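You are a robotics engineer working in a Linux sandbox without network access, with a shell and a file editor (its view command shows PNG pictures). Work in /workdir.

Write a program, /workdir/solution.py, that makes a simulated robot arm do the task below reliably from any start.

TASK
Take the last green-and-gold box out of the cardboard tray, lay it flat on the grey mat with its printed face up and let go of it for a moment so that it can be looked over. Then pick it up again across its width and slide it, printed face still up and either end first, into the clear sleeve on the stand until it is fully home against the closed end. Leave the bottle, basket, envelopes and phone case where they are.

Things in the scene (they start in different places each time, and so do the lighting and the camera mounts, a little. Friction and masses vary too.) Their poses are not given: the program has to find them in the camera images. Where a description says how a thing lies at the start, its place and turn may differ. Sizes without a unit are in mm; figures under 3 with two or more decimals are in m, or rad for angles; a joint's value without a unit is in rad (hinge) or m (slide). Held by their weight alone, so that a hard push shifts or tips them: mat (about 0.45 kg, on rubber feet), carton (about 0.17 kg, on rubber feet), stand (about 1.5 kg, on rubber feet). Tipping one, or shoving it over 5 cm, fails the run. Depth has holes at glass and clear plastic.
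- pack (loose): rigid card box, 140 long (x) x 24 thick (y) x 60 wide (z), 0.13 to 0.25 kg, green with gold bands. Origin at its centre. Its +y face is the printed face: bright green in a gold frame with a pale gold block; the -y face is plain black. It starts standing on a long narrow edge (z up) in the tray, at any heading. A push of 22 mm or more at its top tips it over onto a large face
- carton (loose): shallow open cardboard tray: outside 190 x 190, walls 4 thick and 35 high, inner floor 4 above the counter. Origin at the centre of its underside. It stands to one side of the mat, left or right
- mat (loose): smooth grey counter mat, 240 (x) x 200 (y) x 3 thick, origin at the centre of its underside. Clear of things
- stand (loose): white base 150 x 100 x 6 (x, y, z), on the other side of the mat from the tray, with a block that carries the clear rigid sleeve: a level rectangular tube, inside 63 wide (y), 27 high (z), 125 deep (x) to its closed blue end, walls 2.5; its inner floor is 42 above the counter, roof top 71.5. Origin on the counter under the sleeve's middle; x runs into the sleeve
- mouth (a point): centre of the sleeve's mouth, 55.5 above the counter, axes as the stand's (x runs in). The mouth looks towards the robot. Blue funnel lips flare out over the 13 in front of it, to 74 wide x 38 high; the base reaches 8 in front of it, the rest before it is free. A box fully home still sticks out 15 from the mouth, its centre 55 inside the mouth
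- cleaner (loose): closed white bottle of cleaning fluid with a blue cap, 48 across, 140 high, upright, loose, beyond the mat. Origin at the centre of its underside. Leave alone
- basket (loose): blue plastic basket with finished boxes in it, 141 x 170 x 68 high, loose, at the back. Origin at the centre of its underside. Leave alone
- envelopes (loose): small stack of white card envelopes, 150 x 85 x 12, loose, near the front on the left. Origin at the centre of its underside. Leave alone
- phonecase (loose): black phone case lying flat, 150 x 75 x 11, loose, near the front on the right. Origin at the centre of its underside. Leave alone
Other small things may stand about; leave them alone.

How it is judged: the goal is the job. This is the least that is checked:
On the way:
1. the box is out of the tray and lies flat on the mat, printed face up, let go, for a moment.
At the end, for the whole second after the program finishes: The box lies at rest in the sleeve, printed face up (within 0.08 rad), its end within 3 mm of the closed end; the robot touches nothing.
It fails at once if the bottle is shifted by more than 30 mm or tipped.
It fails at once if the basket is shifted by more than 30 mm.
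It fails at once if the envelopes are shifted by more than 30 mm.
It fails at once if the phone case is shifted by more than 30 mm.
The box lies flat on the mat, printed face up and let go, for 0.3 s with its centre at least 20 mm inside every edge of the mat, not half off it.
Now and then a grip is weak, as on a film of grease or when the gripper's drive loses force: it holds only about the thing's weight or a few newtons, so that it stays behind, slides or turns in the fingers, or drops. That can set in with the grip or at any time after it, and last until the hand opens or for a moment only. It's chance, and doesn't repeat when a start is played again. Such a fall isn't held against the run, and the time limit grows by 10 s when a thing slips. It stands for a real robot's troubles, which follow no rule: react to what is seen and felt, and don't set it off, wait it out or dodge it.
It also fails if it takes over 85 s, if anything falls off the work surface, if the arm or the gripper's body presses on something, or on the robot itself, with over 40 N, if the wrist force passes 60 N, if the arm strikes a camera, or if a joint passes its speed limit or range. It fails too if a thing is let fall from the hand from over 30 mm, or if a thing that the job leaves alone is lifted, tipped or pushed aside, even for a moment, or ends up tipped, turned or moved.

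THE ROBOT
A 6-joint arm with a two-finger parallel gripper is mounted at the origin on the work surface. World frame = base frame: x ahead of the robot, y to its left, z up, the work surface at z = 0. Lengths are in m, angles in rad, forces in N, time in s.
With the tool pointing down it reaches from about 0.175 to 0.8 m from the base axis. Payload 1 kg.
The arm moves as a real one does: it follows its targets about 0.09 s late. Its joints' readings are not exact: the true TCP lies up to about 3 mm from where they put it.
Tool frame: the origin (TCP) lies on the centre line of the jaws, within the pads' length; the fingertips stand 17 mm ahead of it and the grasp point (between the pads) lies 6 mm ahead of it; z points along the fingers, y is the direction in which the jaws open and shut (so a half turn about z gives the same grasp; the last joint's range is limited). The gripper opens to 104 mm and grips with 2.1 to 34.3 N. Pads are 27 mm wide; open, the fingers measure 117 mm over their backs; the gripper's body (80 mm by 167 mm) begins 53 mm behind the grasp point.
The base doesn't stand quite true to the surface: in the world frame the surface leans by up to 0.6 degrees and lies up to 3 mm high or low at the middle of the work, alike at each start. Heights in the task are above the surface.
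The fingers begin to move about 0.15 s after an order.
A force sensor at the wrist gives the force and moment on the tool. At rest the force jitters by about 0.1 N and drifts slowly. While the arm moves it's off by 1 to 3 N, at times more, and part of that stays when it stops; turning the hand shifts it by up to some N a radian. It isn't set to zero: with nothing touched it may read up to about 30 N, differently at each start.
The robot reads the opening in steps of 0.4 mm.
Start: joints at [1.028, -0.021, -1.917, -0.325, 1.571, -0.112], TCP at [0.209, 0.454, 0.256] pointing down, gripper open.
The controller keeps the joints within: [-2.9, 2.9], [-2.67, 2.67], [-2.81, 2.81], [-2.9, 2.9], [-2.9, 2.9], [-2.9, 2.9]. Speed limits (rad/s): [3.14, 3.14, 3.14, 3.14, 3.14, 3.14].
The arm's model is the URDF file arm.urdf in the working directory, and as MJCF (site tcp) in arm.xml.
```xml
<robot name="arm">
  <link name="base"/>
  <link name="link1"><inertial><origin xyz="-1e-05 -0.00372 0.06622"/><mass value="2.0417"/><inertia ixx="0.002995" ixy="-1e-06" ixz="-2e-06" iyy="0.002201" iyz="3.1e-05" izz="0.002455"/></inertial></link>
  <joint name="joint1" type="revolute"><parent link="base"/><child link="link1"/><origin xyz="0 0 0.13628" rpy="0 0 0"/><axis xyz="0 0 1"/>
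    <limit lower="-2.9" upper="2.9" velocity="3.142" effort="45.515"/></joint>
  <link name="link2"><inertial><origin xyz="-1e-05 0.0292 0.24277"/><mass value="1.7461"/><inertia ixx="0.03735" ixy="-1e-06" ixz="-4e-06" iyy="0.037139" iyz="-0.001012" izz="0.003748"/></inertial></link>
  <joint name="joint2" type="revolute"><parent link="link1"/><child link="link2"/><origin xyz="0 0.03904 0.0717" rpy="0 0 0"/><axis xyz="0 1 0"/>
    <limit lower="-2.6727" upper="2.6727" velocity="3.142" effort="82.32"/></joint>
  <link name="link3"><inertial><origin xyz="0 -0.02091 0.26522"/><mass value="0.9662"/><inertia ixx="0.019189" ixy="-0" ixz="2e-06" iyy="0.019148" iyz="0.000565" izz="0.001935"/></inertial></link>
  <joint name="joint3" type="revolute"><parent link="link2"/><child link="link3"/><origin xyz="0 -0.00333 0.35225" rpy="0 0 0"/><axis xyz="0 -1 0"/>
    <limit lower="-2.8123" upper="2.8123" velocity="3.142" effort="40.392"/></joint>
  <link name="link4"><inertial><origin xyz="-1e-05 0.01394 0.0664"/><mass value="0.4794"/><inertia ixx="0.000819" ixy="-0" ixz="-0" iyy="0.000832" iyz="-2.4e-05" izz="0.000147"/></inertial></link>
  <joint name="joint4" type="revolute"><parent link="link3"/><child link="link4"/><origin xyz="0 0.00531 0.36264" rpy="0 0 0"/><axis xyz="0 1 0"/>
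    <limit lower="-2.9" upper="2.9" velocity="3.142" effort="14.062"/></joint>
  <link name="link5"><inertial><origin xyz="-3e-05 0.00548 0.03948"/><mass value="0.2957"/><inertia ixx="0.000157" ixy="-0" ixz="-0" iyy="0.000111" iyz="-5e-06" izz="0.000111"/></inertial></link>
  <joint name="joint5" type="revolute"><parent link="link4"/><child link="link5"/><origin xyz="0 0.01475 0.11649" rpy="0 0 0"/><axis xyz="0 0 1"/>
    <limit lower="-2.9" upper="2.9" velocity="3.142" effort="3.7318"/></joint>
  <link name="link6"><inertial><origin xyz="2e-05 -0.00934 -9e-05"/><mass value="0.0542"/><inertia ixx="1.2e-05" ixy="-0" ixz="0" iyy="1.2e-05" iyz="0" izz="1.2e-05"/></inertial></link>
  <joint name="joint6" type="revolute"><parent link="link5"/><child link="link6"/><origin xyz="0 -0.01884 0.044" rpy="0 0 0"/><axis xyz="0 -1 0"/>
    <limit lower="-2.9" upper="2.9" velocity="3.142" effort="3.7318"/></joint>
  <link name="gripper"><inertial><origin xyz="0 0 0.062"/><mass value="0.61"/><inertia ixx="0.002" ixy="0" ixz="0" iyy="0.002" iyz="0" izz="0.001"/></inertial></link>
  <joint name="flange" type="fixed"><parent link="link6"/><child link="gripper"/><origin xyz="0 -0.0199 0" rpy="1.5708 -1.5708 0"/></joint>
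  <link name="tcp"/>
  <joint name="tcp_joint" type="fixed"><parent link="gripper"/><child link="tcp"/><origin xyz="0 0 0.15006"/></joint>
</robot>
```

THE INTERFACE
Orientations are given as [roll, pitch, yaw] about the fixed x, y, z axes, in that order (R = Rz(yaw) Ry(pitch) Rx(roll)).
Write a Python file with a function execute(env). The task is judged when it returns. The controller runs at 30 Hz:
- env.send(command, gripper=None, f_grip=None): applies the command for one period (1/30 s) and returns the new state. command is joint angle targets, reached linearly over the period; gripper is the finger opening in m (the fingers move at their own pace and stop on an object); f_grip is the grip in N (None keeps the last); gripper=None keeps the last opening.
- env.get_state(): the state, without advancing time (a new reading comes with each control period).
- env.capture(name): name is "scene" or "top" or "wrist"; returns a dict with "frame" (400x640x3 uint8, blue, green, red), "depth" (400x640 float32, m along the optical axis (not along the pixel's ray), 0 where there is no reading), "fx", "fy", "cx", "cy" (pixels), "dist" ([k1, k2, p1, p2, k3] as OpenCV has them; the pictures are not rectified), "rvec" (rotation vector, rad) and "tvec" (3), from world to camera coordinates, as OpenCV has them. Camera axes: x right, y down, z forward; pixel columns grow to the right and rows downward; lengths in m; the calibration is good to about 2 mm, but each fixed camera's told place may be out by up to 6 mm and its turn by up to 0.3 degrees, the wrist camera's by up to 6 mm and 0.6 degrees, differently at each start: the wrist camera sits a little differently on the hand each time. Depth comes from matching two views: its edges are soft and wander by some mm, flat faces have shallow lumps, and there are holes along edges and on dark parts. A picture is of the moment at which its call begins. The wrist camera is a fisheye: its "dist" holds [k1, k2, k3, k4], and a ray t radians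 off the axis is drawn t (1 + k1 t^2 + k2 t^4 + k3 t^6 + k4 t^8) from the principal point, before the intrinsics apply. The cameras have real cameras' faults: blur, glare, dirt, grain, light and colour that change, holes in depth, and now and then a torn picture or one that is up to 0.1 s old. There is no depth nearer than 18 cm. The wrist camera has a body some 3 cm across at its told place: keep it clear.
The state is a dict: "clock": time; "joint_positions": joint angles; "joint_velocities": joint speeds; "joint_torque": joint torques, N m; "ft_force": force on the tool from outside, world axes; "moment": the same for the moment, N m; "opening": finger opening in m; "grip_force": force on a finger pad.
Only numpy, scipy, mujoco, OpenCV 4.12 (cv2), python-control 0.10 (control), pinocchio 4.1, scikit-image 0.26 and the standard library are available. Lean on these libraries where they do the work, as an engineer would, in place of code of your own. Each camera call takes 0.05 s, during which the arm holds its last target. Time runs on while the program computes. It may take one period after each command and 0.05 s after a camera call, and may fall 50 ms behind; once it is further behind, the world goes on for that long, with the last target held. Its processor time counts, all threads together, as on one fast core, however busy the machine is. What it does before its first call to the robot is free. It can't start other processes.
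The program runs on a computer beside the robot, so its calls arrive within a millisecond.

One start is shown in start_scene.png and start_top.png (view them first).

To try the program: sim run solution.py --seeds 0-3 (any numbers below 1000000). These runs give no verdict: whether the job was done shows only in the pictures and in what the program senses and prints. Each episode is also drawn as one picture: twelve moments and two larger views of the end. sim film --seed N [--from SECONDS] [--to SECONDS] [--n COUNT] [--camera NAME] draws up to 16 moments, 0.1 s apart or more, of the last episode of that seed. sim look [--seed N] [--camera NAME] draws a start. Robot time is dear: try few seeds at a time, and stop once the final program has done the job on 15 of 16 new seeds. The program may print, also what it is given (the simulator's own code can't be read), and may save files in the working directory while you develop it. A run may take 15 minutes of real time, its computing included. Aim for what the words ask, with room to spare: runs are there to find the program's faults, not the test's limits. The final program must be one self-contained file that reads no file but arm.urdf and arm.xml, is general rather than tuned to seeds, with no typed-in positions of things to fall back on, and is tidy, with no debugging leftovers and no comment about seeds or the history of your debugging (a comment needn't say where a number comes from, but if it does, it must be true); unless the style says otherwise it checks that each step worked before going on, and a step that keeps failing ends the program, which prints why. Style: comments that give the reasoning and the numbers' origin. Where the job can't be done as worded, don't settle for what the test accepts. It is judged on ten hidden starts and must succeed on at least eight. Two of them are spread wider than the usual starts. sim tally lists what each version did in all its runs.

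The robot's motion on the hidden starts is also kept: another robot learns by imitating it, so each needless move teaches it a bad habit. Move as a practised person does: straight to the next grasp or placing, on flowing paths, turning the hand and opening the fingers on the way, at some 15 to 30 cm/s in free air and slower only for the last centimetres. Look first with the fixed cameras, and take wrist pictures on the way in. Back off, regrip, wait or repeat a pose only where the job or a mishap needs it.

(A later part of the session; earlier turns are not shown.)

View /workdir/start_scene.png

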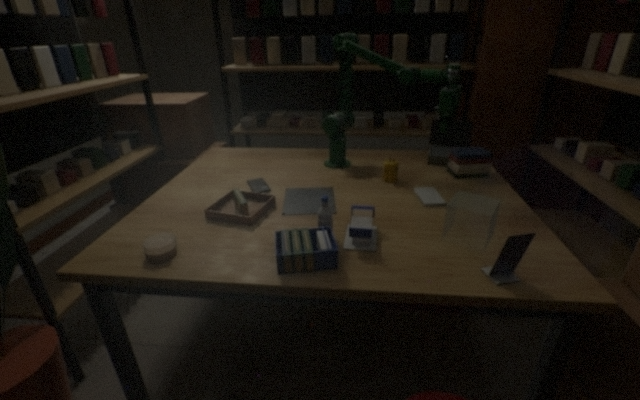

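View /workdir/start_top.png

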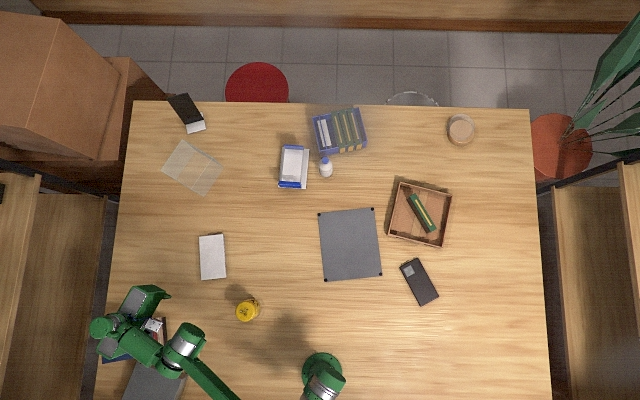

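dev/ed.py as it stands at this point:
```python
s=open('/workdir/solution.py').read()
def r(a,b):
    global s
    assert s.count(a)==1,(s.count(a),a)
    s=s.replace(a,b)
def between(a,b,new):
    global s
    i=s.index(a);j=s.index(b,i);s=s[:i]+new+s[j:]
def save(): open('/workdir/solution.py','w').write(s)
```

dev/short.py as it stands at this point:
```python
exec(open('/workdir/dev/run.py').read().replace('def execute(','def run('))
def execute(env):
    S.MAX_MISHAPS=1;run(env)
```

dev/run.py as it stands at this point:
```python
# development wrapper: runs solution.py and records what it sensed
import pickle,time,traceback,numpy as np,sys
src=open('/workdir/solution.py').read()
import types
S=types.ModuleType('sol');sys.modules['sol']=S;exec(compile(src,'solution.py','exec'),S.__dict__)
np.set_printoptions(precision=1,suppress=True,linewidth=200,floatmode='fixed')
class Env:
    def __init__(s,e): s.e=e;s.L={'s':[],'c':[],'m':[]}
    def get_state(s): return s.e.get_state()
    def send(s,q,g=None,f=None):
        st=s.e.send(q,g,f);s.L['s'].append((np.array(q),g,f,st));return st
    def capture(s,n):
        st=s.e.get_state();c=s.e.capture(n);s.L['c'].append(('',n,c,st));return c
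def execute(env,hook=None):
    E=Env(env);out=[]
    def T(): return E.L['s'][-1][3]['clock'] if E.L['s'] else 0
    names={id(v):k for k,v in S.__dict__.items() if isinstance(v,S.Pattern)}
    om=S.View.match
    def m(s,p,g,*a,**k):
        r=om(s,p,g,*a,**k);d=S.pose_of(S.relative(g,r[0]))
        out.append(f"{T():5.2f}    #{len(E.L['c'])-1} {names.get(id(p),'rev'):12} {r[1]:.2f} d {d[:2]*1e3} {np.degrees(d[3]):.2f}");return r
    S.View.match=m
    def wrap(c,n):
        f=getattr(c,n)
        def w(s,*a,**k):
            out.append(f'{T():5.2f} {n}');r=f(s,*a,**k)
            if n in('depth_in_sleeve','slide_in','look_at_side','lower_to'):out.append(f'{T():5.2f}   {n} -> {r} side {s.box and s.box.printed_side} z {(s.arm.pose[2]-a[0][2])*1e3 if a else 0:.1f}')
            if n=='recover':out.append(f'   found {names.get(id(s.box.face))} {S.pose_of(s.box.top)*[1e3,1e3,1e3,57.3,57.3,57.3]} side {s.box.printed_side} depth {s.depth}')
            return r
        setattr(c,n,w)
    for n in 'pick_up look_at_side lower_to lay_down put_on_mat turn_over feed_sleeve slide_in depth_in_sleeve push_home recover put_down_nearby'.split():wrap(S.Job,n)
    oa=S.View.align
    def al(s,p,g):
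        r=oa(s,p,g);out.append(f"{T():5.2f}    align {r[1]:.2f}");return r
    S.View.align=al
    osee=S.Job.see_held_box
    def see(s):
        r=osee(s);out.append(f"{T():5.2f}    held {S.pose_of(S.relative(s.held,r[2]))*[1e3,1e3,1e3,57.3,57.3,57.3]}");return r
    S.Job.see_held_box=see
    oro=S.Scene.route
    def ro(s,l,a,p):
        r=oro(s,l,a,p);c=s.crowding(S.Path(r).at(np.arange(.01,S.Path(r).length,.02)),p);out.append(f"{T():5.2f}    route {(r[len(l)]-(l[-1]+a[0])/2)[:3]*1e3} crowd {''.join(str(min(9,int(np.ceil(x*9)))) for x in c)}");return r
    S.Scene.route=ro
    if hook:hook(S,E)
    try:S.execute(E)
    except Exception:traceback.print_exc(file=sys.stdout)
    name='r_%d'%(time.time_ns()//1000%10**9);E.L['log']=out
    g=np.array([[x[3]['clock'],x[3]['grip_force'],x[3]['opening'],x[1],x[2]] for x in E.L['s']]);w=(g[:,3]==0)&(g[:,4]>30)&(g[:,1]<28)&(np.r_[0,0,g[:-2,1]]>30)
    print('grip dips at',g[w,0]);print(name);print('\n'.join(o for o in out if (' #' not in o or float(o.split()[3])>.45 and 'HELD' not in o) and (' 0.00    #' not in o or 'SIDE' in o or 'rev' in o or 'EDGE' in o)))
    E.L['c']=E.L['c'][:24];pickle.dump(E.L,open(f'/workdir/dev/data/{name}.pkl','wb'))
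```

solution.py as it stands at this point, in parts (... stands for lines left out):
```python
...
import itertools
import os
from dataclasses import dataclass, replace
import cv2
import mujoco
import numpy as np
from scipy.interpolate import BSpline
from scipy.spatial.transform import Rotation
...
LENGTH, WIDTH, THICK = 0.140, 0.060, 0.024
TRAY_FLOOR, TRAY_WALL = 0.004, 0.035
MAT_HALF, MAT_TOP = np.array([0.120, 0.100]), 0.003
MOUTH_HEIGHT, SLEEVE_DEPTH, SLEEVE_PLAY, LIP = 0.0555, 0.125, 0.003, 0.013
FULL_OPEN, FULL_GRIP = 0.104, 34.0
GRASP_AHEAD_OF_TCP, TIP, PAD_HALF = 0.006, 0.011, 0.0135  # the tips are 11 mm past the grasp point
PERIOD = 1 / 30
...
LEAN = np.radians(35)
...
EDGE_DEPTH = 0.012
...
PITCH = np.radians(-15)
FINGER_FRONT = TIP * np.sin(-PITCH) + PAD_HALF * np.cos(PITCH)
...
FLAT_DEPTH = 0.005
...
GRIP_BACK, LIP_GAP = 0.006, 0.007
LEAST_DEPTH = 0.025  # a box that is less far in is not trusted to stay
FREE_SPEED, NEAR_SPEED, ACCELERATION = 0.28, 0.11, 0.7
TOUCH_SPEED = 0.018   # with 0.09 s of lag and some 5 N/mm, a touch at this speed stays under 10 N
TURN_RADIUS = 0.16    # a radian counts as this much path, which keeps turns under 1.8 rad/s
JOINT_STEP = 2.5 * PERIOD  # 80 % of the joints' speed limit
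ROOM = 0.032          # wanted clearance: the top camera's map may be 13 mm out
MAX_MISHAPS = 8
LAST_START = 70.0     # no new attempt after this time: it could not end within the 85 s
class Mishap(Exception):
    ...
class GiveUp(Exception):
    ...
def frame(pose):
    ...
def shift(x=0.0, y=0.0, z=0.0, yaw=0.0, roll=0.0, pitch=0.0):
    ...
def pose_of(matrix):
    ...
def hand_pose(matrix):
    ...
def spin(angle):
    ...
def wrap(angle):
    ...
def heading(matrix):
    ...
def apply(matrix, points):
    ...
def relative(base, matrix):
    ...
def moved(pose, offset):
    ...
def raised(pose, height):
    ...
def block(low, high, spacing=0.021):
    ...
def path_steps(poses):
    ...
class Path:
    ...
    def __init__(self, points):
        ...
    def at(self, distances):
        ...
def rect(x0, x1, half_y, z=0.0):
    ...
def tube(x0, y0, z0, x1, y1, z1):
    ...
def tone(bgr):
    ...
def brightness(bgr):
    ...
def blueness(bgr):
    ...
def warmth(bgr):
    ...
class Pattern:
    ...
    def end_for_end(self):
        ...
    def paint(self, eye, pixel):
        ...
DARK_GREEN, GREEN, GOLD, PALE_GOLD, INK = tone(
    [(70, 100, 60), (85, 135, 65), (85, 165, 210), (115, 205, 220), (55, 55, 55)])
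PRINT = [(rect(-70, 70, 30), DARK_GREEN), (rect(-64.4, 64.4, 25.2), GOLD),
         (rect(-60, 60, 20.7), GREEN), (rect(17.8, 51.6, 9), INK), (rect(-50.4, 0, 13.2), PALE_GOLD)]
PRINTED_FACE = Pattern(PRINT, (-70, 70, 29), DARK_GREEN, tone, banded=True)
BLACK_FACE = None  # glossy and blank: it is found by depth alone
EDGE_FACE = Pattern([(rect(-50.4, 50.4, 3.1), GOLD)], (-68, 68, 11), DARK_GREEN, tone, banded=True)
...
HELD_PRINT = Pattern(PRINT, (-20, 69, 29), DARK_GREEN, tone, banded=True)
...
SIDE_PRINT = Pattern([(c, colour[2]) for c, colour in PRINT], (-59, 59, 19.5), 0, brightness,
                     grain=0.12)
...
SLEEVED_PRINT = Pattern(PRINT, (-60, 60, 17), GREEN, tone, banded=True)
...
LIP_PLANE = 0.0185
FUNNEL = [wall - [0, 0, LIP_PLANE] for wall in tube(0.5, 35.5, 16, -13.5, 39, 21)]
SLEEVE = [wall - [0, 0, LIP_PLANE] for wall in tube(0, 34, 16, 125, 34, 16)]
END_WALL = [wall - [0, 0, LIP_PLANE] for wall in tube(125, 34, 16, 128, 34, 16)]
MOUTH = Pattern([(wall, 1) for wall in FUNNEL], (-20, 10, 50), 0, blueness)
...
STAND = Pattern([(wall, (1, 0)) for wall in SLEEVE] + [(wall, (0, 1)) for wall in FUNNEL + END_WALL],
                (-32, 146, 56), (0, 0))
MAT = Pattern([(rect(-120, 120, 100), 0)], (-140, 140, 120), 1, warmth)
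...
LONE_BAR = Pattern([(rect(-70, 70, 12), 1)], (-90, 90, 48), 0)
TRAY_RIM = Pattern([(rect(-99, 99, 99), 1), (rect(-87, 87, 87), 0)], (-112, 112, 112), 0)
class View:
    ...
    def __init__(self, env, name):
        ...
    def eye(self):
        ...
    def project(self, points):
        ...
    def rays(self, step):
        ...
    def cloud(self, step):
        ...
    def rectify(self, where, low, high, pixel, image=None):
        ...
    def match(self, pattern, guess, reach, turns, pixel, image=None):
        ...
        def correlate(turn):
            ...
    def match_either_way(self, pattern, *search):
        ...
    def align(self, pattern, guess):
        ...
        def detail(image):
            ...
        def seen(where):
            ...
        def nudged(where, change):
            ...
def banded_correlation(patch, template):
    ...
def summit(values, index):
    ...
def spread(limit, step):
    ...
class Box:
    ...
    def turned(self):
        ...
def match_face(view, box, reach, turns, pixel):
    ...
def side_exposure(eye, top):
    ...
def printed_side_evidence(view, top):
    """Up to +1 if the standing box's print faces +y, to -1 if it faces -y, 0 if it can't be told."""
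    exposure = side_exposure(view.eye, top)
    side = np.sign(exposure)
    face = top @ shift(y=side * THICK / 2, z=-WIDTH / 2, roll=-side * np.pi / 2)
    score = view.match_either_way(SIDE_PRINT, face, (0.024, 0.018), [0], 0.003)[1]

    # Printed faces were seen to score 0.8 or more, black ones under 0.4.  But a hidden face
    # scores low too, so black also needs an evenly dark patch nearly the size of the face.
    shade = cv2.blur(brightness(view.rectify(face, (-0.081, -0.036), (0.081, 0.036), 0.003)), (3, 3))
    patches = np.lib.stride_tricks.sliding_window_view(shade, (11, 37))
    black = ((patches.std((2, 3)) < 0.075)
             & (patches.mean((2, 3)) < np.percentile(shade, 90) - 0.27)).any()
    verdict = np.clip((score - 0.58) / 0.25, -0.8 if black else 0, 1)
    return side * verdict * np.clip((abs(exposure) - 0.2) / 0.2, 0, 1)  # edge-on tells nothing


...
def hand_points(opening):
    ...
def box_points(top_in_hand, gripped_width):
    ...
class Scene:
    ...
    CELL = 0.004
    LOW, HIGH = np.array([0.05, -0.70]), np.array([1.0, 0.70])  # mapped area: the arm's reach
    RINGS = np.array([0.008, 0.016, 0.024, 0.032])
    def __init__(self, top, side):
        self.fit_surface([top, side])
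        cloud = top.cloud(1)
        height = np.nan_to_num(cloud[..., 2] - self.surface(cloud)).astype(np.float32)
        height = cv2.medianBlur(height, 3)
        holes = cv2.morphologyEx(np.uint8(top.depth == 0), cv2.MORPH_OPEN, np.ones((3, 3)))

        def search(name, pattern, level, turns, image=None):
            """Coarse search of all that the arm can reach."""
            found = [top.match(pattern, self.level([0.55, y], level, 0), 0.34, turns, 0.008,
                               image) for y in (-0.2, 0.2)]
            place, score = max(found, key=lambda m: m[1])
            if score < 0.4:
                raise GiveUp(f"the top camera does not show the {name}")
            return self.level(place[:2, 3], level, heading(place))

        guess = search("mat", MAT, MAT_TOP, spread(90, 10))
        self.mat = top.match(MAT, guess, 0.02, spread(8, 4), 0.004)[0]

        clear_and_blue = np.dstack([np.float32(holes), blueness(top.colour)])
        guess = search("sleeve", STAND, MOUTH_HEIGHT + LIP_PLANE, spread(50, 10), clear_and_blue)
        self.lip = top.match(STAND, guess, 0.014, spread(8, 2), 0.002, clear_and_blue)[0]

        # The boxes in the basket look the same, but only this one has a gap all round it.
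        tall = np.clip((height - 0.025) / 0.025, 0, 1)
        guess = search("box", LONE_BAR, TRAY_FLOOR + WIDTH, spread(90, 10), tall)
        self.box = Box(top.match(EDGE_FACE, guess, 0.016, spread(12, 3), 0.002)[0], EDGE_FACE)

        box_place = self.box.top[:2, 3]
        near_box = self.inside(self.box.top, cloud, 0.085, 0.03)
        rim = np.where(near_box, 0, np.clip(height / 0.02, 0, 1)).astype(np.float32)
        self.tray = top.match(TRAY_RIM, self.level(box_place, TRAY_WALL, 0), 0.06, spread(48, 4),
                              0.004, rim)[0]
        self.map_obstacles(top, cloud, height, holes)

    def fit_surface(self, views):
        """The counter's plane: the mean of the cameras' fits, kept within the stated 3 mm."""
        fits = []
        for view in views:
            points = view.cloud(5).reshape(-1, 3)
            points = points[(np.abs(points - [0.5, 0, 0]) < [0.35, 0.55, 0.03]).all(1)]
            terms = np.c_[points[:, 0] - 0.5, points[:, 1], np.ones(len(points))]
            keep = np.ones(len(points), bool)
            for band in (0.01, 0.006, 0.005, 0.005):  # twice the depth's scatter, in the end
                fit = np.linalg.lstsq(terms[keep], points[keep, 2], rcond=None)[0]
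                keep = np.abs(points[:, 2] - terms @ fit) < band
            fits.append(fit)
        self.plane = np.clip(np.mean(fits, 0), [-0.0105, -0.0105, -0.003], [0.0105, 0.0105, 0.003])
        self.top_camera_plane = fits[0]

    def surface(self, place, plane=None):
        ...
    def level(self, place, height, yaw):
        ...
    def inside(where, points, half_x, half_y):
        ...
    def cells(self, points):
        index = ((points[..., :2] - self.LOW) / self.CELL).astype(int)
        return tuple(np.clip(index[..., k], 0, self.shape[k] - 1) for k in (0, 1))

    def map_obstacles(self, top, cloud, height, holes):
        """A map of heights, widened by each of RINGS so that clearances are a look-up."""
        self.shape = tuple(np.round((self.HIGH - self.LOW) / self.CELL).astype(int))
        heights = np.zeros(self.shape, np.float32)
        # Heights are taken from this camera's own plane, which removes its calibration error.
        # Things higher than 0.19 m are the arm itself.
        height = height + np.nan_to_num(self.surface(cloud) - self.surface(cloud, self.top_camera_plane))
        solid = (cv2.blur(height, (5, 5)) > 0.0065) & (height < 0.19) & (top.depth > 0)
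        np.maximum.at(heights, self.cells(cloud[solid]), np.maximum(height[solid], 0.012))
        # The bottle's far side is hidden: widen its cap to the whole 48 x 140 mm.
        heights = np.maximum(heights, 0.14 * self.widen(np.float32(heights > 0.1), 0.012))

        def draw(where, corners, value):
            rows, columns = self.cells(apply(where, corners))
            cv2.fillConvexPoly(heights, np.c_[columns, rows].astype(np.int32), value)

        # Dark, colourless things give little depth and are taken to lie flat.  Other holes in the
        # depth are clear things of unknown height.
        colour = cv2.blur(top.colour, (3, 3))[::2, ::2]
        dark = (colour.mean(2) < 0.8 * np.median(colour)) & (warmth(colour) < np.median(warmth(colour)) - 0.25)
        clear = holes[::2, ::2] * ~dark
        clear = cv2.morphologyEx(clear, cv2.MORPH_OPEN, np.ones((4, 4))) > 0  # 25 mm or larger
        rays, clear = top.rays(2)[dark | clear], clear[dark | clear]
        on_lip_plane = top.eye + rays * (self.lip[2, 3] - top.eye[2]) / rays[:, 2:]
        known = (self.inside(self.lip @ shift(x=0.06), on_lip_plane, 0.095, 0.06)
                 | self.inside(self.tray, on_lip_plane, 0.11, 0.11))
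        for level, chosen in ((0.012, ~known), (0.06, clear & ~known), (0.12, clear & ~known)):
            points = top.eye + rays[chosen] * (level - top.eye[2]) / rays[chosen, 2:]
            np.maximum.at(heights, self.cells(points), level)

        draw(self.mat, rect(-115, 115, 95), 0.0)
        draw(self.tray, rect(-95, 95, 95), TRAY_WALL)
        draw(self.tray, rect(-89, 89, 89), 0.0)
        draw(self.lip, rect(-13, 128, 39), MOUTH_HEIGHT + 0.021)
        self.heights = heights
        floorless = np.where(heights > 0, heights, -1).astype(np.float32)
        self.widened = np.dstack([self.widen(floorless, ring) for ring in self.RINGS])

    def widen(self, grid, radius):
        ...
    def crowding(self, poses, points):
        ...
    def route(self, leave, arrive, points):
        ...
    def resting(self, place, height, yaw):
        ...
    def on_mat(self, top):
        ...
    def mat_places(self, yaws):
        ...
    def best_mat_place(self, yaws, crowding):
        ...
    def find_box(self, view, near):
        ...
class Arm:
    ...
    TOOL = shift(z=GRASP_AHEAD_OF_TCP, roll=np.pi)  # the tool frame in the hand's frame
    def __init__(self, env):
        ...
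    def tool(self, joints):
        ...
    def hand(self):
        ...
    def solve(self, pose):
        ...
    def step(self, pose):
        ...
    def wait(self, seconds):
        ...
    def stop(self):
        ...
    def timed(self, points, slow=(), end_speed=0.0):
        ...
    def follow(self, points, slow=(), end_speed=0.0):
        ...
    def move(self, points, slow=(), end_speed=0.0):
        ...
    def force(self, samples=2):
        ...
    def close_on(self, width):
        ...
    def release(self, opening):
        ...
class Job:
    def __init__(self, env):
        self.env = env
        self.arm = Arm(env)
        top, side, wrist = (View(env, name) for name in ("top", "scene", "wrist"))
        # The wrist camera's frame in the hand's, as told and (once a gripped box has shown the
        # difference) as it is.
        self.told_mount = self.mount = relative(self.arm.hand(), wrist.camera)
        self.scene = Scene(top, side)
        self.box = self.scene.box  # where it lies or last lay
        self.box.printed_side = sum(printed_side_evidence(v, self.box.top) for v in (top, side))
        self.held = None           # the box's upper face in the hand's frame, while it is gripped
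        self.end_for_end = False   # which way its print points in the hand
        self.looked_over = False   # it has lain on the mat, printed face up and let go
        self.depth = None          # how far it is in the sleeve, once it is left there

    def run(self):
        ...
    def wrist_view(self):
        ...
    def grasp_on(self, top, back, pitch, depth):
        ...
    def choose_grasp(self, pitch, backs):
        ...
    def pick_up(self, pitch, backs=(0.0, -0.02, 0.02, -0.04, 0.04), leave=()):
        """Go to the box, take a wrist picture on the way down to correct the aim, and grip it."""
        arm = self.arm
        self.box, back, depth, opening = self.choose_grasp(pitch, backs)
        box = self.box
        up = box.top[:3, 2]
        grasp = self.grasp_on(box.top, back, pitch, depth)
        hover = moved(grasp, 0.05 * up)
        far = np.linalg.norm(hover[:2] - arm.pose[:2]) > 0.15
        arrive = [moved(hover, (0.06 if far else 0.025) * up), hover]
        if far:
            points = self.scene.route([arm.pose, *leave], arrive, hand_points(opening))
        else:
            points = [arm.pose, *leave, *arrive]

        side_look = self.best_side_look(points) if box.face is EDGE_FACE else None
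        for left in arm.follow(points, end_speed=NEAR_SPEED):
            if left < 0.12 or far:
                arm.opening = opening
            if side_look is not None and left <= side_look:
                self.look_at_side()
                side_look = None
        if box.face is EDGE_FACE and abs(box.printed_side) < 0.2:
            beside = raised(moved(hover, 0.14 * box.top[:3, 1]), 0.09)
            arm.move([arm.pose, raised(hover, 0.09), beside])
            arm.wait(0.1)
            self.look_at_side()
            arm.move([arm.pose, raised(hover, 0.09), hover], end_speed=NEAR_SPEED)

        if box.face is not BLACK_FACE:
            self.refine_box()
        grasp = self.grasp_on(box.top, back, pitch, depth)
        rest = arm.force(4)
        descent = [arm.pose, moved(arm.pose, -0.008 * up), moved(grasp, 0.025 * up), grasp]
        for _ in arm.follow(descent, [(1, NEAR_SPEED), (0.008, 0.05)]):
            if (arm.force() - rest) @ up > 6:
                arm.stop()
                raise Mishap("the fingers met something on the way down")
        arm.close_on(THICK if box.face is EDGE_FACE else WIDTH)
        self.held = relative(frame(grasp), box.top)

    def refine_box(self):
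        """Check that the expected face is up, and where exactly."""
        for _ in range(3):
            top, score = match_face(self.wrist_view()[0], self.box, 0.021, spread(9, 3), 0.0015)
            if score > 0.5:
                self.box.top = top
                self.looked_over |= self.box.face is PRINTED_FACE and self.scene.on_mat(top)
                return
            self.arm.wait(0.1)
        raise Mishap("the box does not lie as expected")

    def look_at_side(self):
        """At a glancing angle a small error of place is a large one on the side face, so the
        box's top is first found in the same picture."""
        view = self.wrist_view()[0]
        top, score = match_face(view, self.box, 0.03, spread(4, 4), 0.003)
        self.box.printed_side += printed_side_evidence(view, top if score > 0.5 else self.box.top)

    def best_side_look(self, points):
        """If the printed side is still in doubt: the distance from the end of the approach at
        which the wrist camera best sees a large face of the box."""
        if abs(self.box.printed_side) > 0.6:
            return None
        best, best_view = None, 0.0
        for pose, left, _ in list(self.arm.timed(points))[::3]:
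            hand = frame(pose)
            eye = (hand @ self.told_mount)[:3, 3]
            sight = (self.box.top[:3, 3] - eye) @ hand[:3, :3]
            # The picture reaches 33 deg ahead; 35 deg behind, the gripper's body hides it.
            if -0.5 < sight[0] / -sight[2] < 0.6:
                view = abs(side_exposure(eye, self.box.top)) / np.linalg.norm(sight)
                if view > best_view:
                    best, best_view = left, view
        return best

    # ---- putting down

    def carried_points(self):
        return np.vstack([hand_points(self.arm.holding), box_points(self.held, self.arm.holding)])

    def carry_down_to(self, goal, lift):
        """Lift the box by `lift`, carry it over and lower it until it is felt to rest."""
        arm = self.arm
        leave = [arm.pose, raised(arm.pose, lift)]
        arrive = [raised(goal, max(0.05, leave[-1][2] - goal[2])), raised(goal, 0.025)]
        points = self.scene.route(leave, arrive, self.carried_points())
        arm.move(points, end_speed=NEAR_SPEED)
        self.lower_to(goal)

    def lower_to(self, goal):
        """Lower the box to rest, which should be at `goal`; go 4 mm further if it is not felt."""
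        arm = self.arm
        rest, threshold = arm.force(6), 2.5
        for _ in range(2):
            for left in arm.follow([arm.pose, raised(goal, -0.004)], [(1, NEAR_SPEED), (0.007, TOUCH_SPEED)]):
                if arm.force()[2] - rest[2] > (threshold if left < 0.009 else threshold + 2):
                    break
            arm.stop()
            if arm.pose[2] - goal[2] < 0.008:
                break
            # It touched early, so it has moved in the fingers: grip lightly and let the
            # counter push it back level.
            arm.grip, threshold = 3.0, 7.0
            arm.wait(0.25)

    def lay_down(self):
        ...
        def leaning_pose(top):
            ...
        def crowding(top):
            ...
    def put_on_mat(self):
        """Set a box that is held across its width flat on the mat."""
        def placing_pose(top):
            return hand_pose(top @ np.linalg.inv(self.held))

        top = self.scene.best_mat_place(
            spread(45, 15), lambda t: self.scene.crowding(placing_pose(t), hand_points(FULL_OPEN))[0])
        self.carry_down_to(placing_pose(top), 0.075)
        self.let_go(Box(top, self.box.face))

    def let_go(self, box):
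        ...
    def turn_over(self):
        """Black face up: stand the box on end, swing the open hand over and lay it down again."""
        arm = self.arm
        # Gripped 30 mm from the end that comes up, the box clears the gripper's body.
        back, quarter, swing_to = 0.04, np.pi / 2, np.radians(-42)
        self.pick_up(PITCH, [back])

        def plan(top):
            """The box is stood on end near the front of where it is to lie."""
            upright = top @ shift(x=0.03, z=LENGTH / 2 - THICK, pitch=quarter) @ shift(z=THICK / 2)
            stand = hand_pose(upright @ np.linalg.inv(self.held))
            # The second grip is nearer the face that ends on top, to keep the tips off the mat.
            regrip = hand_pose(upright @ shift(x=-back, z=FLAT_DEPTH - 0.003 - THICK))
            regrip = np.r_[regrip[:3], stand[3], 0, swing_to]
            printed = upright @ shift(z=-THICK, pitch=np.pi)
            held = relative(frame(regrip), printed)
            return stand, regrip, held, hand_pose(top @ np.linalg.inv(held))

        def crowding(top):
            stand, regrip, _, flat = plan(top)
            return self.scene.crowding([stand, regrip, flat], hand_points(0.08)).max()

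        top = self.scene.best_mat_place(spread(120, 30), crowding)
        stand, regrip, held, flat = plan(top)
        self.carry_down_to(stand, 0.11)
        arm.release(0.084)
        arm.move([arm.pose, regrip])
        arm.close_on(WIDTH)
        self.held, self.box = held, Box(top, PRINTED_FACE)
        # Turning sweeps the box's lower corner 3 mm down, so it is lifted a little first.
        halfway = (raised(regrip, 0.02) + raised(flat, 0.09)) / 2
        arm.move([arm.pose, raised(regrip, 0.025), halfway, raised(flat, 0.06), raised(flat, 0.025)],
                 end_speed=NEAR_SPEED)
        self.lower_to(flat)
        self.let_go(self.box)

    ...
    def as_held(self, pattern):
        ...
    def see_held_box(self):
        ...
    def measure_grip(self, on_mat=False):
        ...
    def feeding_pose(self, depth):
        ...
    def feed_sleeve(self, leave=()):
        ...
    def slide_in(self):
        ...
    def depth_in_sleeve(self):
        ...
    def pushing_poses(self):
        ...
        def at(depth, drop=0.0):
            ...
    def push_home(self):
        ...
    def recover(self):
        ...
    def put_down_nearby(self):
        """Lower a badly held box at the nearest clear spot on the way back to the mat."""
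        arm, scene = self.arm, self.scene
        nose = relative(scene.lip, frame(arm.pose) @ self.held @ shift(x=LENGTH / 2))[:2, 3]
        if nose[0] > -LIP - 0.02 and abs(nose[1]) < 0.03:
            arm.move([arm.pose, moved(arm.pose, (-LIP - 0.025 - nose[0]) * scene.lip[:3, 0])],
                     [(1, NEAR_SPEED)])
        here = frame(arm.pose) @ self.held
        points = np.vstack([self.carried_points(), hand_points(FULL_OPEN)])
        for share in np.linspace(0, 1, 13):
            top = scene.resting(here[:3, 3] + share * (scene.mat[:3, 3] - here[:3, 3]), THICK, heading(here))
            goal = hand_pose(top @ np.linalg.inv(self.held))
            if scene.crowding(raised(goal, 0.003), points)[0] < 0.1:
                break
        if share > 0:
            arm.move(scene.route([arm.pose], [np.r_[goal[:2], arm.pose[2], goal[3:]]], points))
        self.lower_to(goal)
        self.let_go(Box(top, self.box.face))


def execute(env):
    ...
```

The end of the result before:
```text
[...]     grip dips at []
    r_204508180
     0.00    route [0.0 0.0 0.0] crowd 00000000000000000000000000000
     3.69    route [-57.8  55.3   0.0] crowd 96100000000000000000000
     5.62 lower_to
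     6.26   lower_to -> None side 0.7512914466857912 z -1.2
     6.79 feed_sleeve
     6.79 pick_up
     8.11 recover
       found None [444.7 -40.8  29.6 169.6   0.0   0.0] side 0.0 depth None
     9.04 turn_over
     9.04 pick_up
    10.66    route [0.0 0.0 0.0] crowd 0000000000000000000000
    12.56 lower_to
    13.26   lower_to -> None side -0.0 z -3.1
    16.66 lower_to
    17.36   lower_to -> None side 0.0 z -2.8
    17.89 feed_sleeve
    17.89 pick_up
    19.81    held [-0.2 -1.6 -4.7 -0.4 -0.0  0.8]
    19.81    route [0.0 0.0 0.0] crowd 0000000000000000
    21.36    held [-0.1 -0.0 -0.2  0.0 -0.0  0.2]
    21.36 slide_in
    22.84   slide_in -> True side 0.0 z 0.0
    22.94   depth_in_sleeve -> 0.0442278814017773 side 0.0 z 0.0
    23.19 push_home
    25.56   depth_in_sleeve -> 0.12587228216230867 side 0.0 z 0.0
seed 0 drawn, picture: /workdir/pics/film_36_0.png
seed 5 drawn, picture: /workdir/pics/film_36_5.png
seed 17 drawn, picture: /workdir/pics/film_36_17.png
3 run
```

```bash
cd /workdir; sim film --seed 17 --from 11.3 --to 18.6 --n 16 --camera scene; python dev/plot.py r_204879957 r_204508180
```

View /workdir/pics/p.png

```text
picture: /workdir/pics/part_2_17.png
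```

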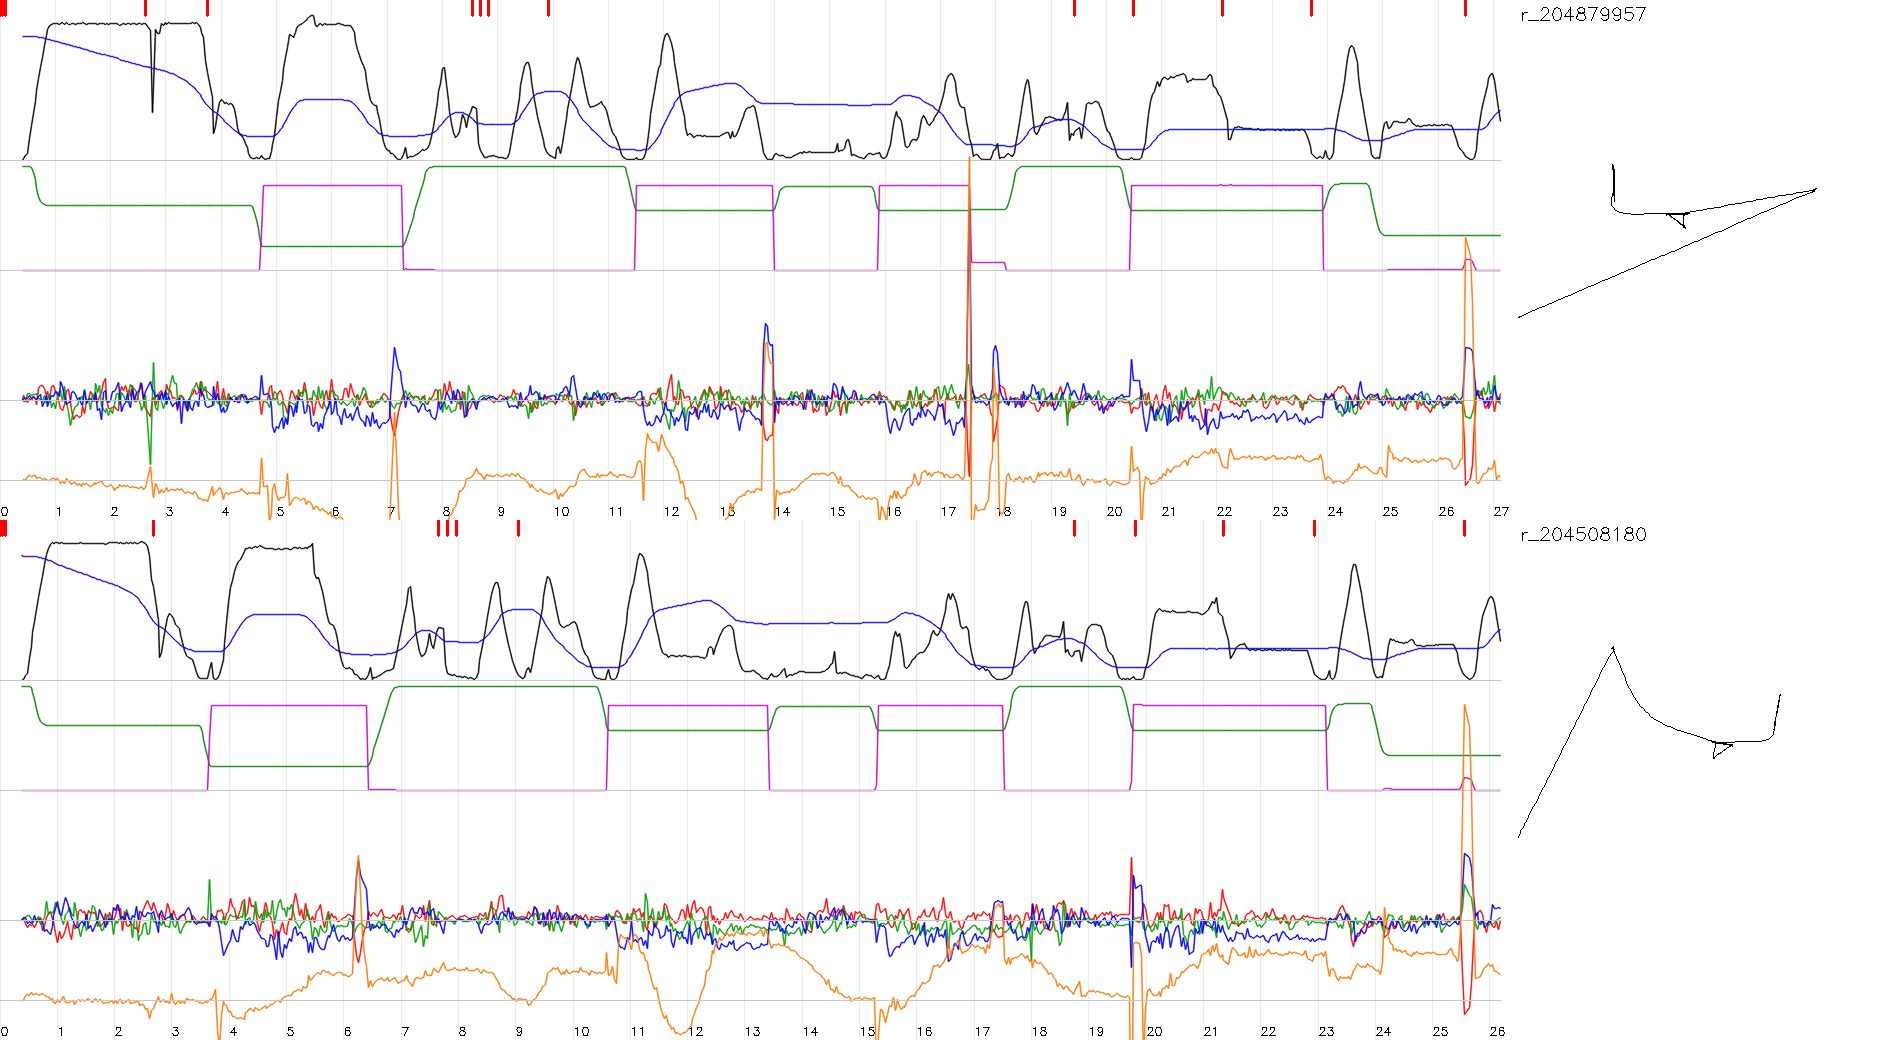

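```bash
cd /workdir; python - <<'E'
import sys;sys.path.insert(0,'dev');from ed import *
r("verdict = np.clip((score - 0.58) / 0.25, -0.8 if black else 0, 1)","verdict = -0.8 if black and score < 0.6 else np.clip((score - 0.55) / 0.25, 0, 1)")
r("""    # Printed faces were seen to score 0.8 or more, black ones under 0.4.  But a hidden face
    # scores low too, so black also needs an evenly dark patch nearly the size of the face.""","""    # Printed faces in full view were seen to score over 0.75, black ones up to about 0.5.  But
    # a hidden face scores low too, so black also needs an evenly dark patch of nearly its size.""")
between("    def look_at_side(","    def best_side_look",'''    def judge_side(self, view):
        """Add what a wrist picture tells of the printed side.  The box's top is found in it first:
        the hand may hide it, and at a glancing angle a small error of place matters."""
        top, score = match_face(view, self.box, 0.03, spread(4, 4), 0.003)
        if score > 0.5:
            self.box.printed_side += printed_side_evidence(view, top)

''')
s_=None
import ed
ed.s=ed.s.replace("self.look_at_side()","self.judge_side(self.wrist_view()[0])")
r("for v in (top, side))\n","for v in (top, side))\n        self.judge_side(wrist)\n")
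r("""    def fit_surface(""","""    def register(self, seen):
        \"\"\"Move the survey towards where the wrist camera first saw the box.  Not all the way:
        that camera's error is about half the top camera's.\"\"\"
        if not self.registered:
            offset = 0.75 * (seen[:2, 3] - self.box_place)
            self.low = self.low + offset
            self.mat, self.tray, self.lip = (shift(*offset) @ f for f in (self.mat, self.tray, self.lip))
            self.registered = True

    def fit_surface(""")
r("""        box_place = self.box.top[:2, 3]
""","""        self.box_place, self.registered = self.box.top[:2, 3].copy(), False
""")
r("self.level(box_place, TRAY_WALL, 0), 0.06, spread(48, 4),\n                              0.004","self.level(self.box_place, TRAY_WALL, 0), 0.06,\n                              spread(48, 4), 0.004")
r("(points[..., :2] - self.LOW)","(points[..., :2] - self.low)")
r("        self.shape = tuple(","        self.low = self.LOW\n        self.shape = tuple(")
r("""                self.box.top = top
""","""                self.box.top = top
                self.scene.register(top)
""")
r("def carry_down_to(self, goal, lift):","def carry_down_to(self, goal, lift, doubt=0.004):")
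r("""        arm.move(points, end_speed=NEAR_SPEED)
        self.lower_to(goal)""","""        arm.move(points, end_speed=NEAR_SPEED)
        self.lower_to(goal, doubt)""")
between("    def lower_to(","            arm.stop()\n            if arm.pose[2] - goal[2]",'''    def lower_to(self, goal, doubt):
        """Lower the box until it is felt to rest, which should be within `doubt` of `goal`."""
        arm = self.arm
        rest, threshold = arm.force(6), 2.5
        slow = [(1, NEAR_SPEED), (2 * doubt - 0.001, TOUCH_SPEED)]
        for _ in range(2):
            for left in arm.follow([arm.pose, raised(goal, -doubt)], slow):
                # The reading is less steady while the arm brakes.
                if arm.force()[2] - rest[2] > threshold + (2 if left > 2 * doubt else 0):
                    break
''')
r("if arm.pose[2] - goal[2] < 0.008:","if arm.pose[2] - goal[2] < doubt + 0.003:")
r("self.carry_down_to(stand, 0.11)","self.carry_down_to(stand, 0.11, doubt=0.01)")
r("self.lower_to(flat)","self.lower_to(flat, doubt=0.01)")
r("        self.lower_to(goal)\n        self.let_go","        self.lower_to(goal, doubt=0.008)\n        self.let_go")
r("self.carry_down_to(placing_pose(top), 0.075)","self.carry_down_to(placing_pose(top), 0.075, doubt=0.008)")
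save()
E
sed -i 's/look_at_side/judge_side/g; s/(s.arm.pose\[2\]-a\[0\]\[2\])\*1e3 if a else 0/(s.arm.pose[2]-a[0][2])*1e3 if n=="lower_to" else 0/' dev/run.py
sed -i "s/if n==\"lower_to\" else 0/if len(a) and hasattr(a[0],\"shape\") else 0/" dev/run.py
cat > dev/drop.py <<'E'
exec(open('/workdir/dev/run.py').read().replace('def execute(','def run('))
WIDTH=float(open('/workdir/dev/which').read().split()[0]);LO,HI=map(float,open('/workdir/dev/which').read().split()[1:])
def hook(S,E):
    rng=np.random.default_rng();tau=rng.uniform(LO,HI);st={'t':None,'n':0};o=E.send;print('drop after',round(tau,2))
    def send(q,g=None,f=None):
        s=E.get_state()
        if st['t'] is None and s['grip_force']>25 and abs(s['opening']-WIDTH)<.003: st['t']=s['clock']
        if st['t'] and s['clock']>st['t']+tau-.15 and st['n']<7: st['n']+=1;g=WIDTH+.004
        return o(q,g,f)
    E.send=send
def execute(env): run(env,hook)
E
echo "0.024 0.45 1.5" > dev/which; sim run dev/drop.py --seeds 20-25 | grep -v "0.00 [lpj]\|depth_in_sleeve$\|align\|  #\|route\|slide_in$\|held"
```

```text
seed 20: ran (20.27 s, 0.19 s of it while the program computed)
  peaks (forces smoothed over 0.04 s; joint_speed as a share of its limit): {'wrist_N': 18.35, 'joint_speed': 0.43}
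  printed:
    drop after 1.28
    5.6 s: the box slipped out of the fingers
    The box is home in the sleeve.
    grip dips at []
    r_293751003
     0.00   judge_side -> None side -1.4500273979986606 z 0.0
     5.56 recover
       found PRINTED_FACE [486.3  37.8  27.2 167.3   0.0   0.0] side 0.0 depth None
     6.69 pick_up
     8.56 put_on_mat
     9.86 lower_to
    10.62   lower_to -> None side -0.0 z -0.7
    11.16 feed_sleeve
    11.16 pick_up
    15.14   slide_in -> True side 0.0 z 0.0
    15.24   depth_in_sleeve -> 0.03666583517193792 side 0.0 z 0.0
    15.49 push_home
    18.36   depth_in_sleeve -> 0.1255212407708168 side 0.0 z 0.0
seed 21: ran (27.23 s, 0.23 s of it while the program computed)
  peaks (forces smoothed over 0.04 s; joint_speed as a share of its limit): {'wrist_N': 10.41, 'joint_speed': 0.76}
  printed:
    drop after 0.51
    5.2 s: the box slipped out of the fingers
    The box is home in the sleeve.
    grip dips at []
    r_299134607
     0.00   judge_side -> None side -0.8 z 0.0
     5.22 recover
       found None [ 548.9 -118.4   29.9  117.4    0.0    0.0] side 0.0 depth None
     6.18 turn_over
     6.18 pick_up
    11.35 lower_to
    12.05   lower_to -> None side 0.0 z 2.1
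    16.32 lower_to
    17.08   lower_to -> None side 0.0 z 0.8
    17.62 feed_sleeve
    17.62 pick_up
    22.30   slide_in -> True side 0.0 z 0.0
    22.40   depth_in_sleeve -> 0.03830205518007284 side 0.0 z 0.0
    22.65 push_home
    25.32   depth_in_sleeve -> 0.1247846820056439 side 0.0 z 0.0
seed 22: ran (20.13 s, 0.2 s of it while the program computed)
  peaks (forces smoothed over 0.04 s; joint_speed as a share of its limit): {'wrist_N': 9.45, 'joint_speed': 0.52}
  printed:
    drop after 0.8
    4.7 s: the box slipped out of the fingers
    The box is home in the sleeve.
    grip dips at []
    r_296087800
     0.00   judge_side -> None side 1.4744389987231112 z 0.0
     4.67 recover
       found EDGE_FACE [ 610.9  148.1   79.8 -119.6   -6.5   23.1] side 1.1360007491906592 depth None
     5.67 lay_down
     5.67 pick_up
     9.02 lower_to
     9.62   lower_to -> None side -1.1360007491906592 z -0.6
    10.15 feed_sleeve
    10.15 pick_up
    15.03   slide_in -> True side 0.0 z 0.0
    15.13   depth_in_sleeve -> 0.03847009351849554 side 0.0 z 0.0
    15.38 push_home
    18.22   depth_in_sleeve -> 0.126091504342854 side 0.0 z 0.0
seed 23: ran (17.21 s, 0.19 s of it while the program computed)
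  peaks (forces smoothed over 0.04 s; joint_speed as a share of its limit): {'wrist_N': 9.12, 'joint_speed': 0.58}
  printed:
    drop after 1.27
    6.2 s: the box slipped out of the fingers
    The box is home in the sleeve.
    grip dips at [5.0]
    r_291703239
     0.00   judge_side -> None side 0.0 z 0.0
     2.38 judge_side
     2.38   judge_side -> None side -0.8 z 0.0
     6.17 recover
       found PRINTED_FACE [498.3  50.7  30.5 169.6   0.0   0.0] side 0.0 depth None
     7.44 feed_sleeve
     7.44 pick_up
    12.07   slide_in -> True side -0.0 z 0.0
    12.18   depth_in_sleeve -> 0.03885972990095613 side -0.0 z 0.0
    12.43 push_home
    15.29   depth_in_sleeve -> 0.12551421576738353 side -0.0 z 0.0
seed 24: ran (21.83 s, 0.17 s of it while the program computed)
  peaks (forces smoothed over 0.04 s; joint_speed as a share of its limit): {'wrist_N': 10.52, 'joint_speed': 0.48}
  printed:
    drop after 1.09
    4.9 s: the box slipped out of the fingers
    The box is home in the sleeve.
    grip dips at [14.5]
    r_320080232
     0.00   judge_side -> None side -1.1973772557080835 z 0.0
     4.93 recover
       found EDGE_FACE [551.5  87.9  60.1 159.2   0.0   0.0] side 0.2397672575558153 depth None
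     6.00 lay_down
     6.00 pick_up
     6.17 judge_side
     6.17   judge_side -> None side 0.19040694398615876 z 0.0
     7.85 judge_side
     7.85   judge_side -> None side -0.5076033736192606 z 0.0
    11.35 lower_to
    11.85   lower_to -> None side -0.5076033736192606 z 0.6
    12.38 feed_sleeve
    12.38 pick_up
    17.03   slide_in -> True side 0.0 z 0.0
    17.13   depth_in_sleeve -> 0.03730066648125648 side 0.0 z 0.0
    17.38 push_home
    19.92   depth_in_sleeve -> 0.12517200784385202 side 0.0 z 0.0
seed 25: ran (22.73 s, 0.18 s of it while the program computed)
  peaks (forces smoothed over 0.04 s; joint_speed as a share of its limit): {'wrist_N': 12.97, 'joint_speed': 0.53}
  printed:
    drop after 1.33
    8.2 s: the box slipped out of the fingers
    The box is home in the sleeve.
    grip dips at []
    r_323309809
     0.00   judge_side -> None side 0.0 z 0.0
     3.37 judge_side
     3.37   judge_side -> None side 0.0 z 0.0
     4.48 judge_side
     4.48   judge_side -> None side 0.9056232212504208 z 0.0
     8.15 recover
       found PRINTED_FACE [ 451.7  -18.5   24.0 -133.0    0.0    0.0] side 0.0 depth None
     9.32 pick_up
    11.25 put_on_mat
    12.55 lower_to
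    13.12   lower_to -> None side -0.0 z 2.5
    13.65 feed_sleeve
    13.65 pick_up
    17.63   slide_in -> True side 0.0 z 0.0
    17.73   depth_in_sleeve -> 0.04101119862124327 side 0.0 z 0.0
    17.98 push_home
    20.82   depth_in_sleeve -> 0.1261771208047867 side 0.0 z 0.0
seed 20 drawn, picture: /workdir/pics/film_42_20.png
seed 21 drawn, picture: /workdir/pics/film_42_21.png
seed 22 drawn, picture: /workdir/pics/film_42_22.png
seed 23 drawn, picture: /workdir/pics/film_42_23.png
seed 24 drawn, picture: /workdir/pics/film_42_24.png
seed 25 drawn, picture: /workdir/pics/film_42_25.png
6 run
```

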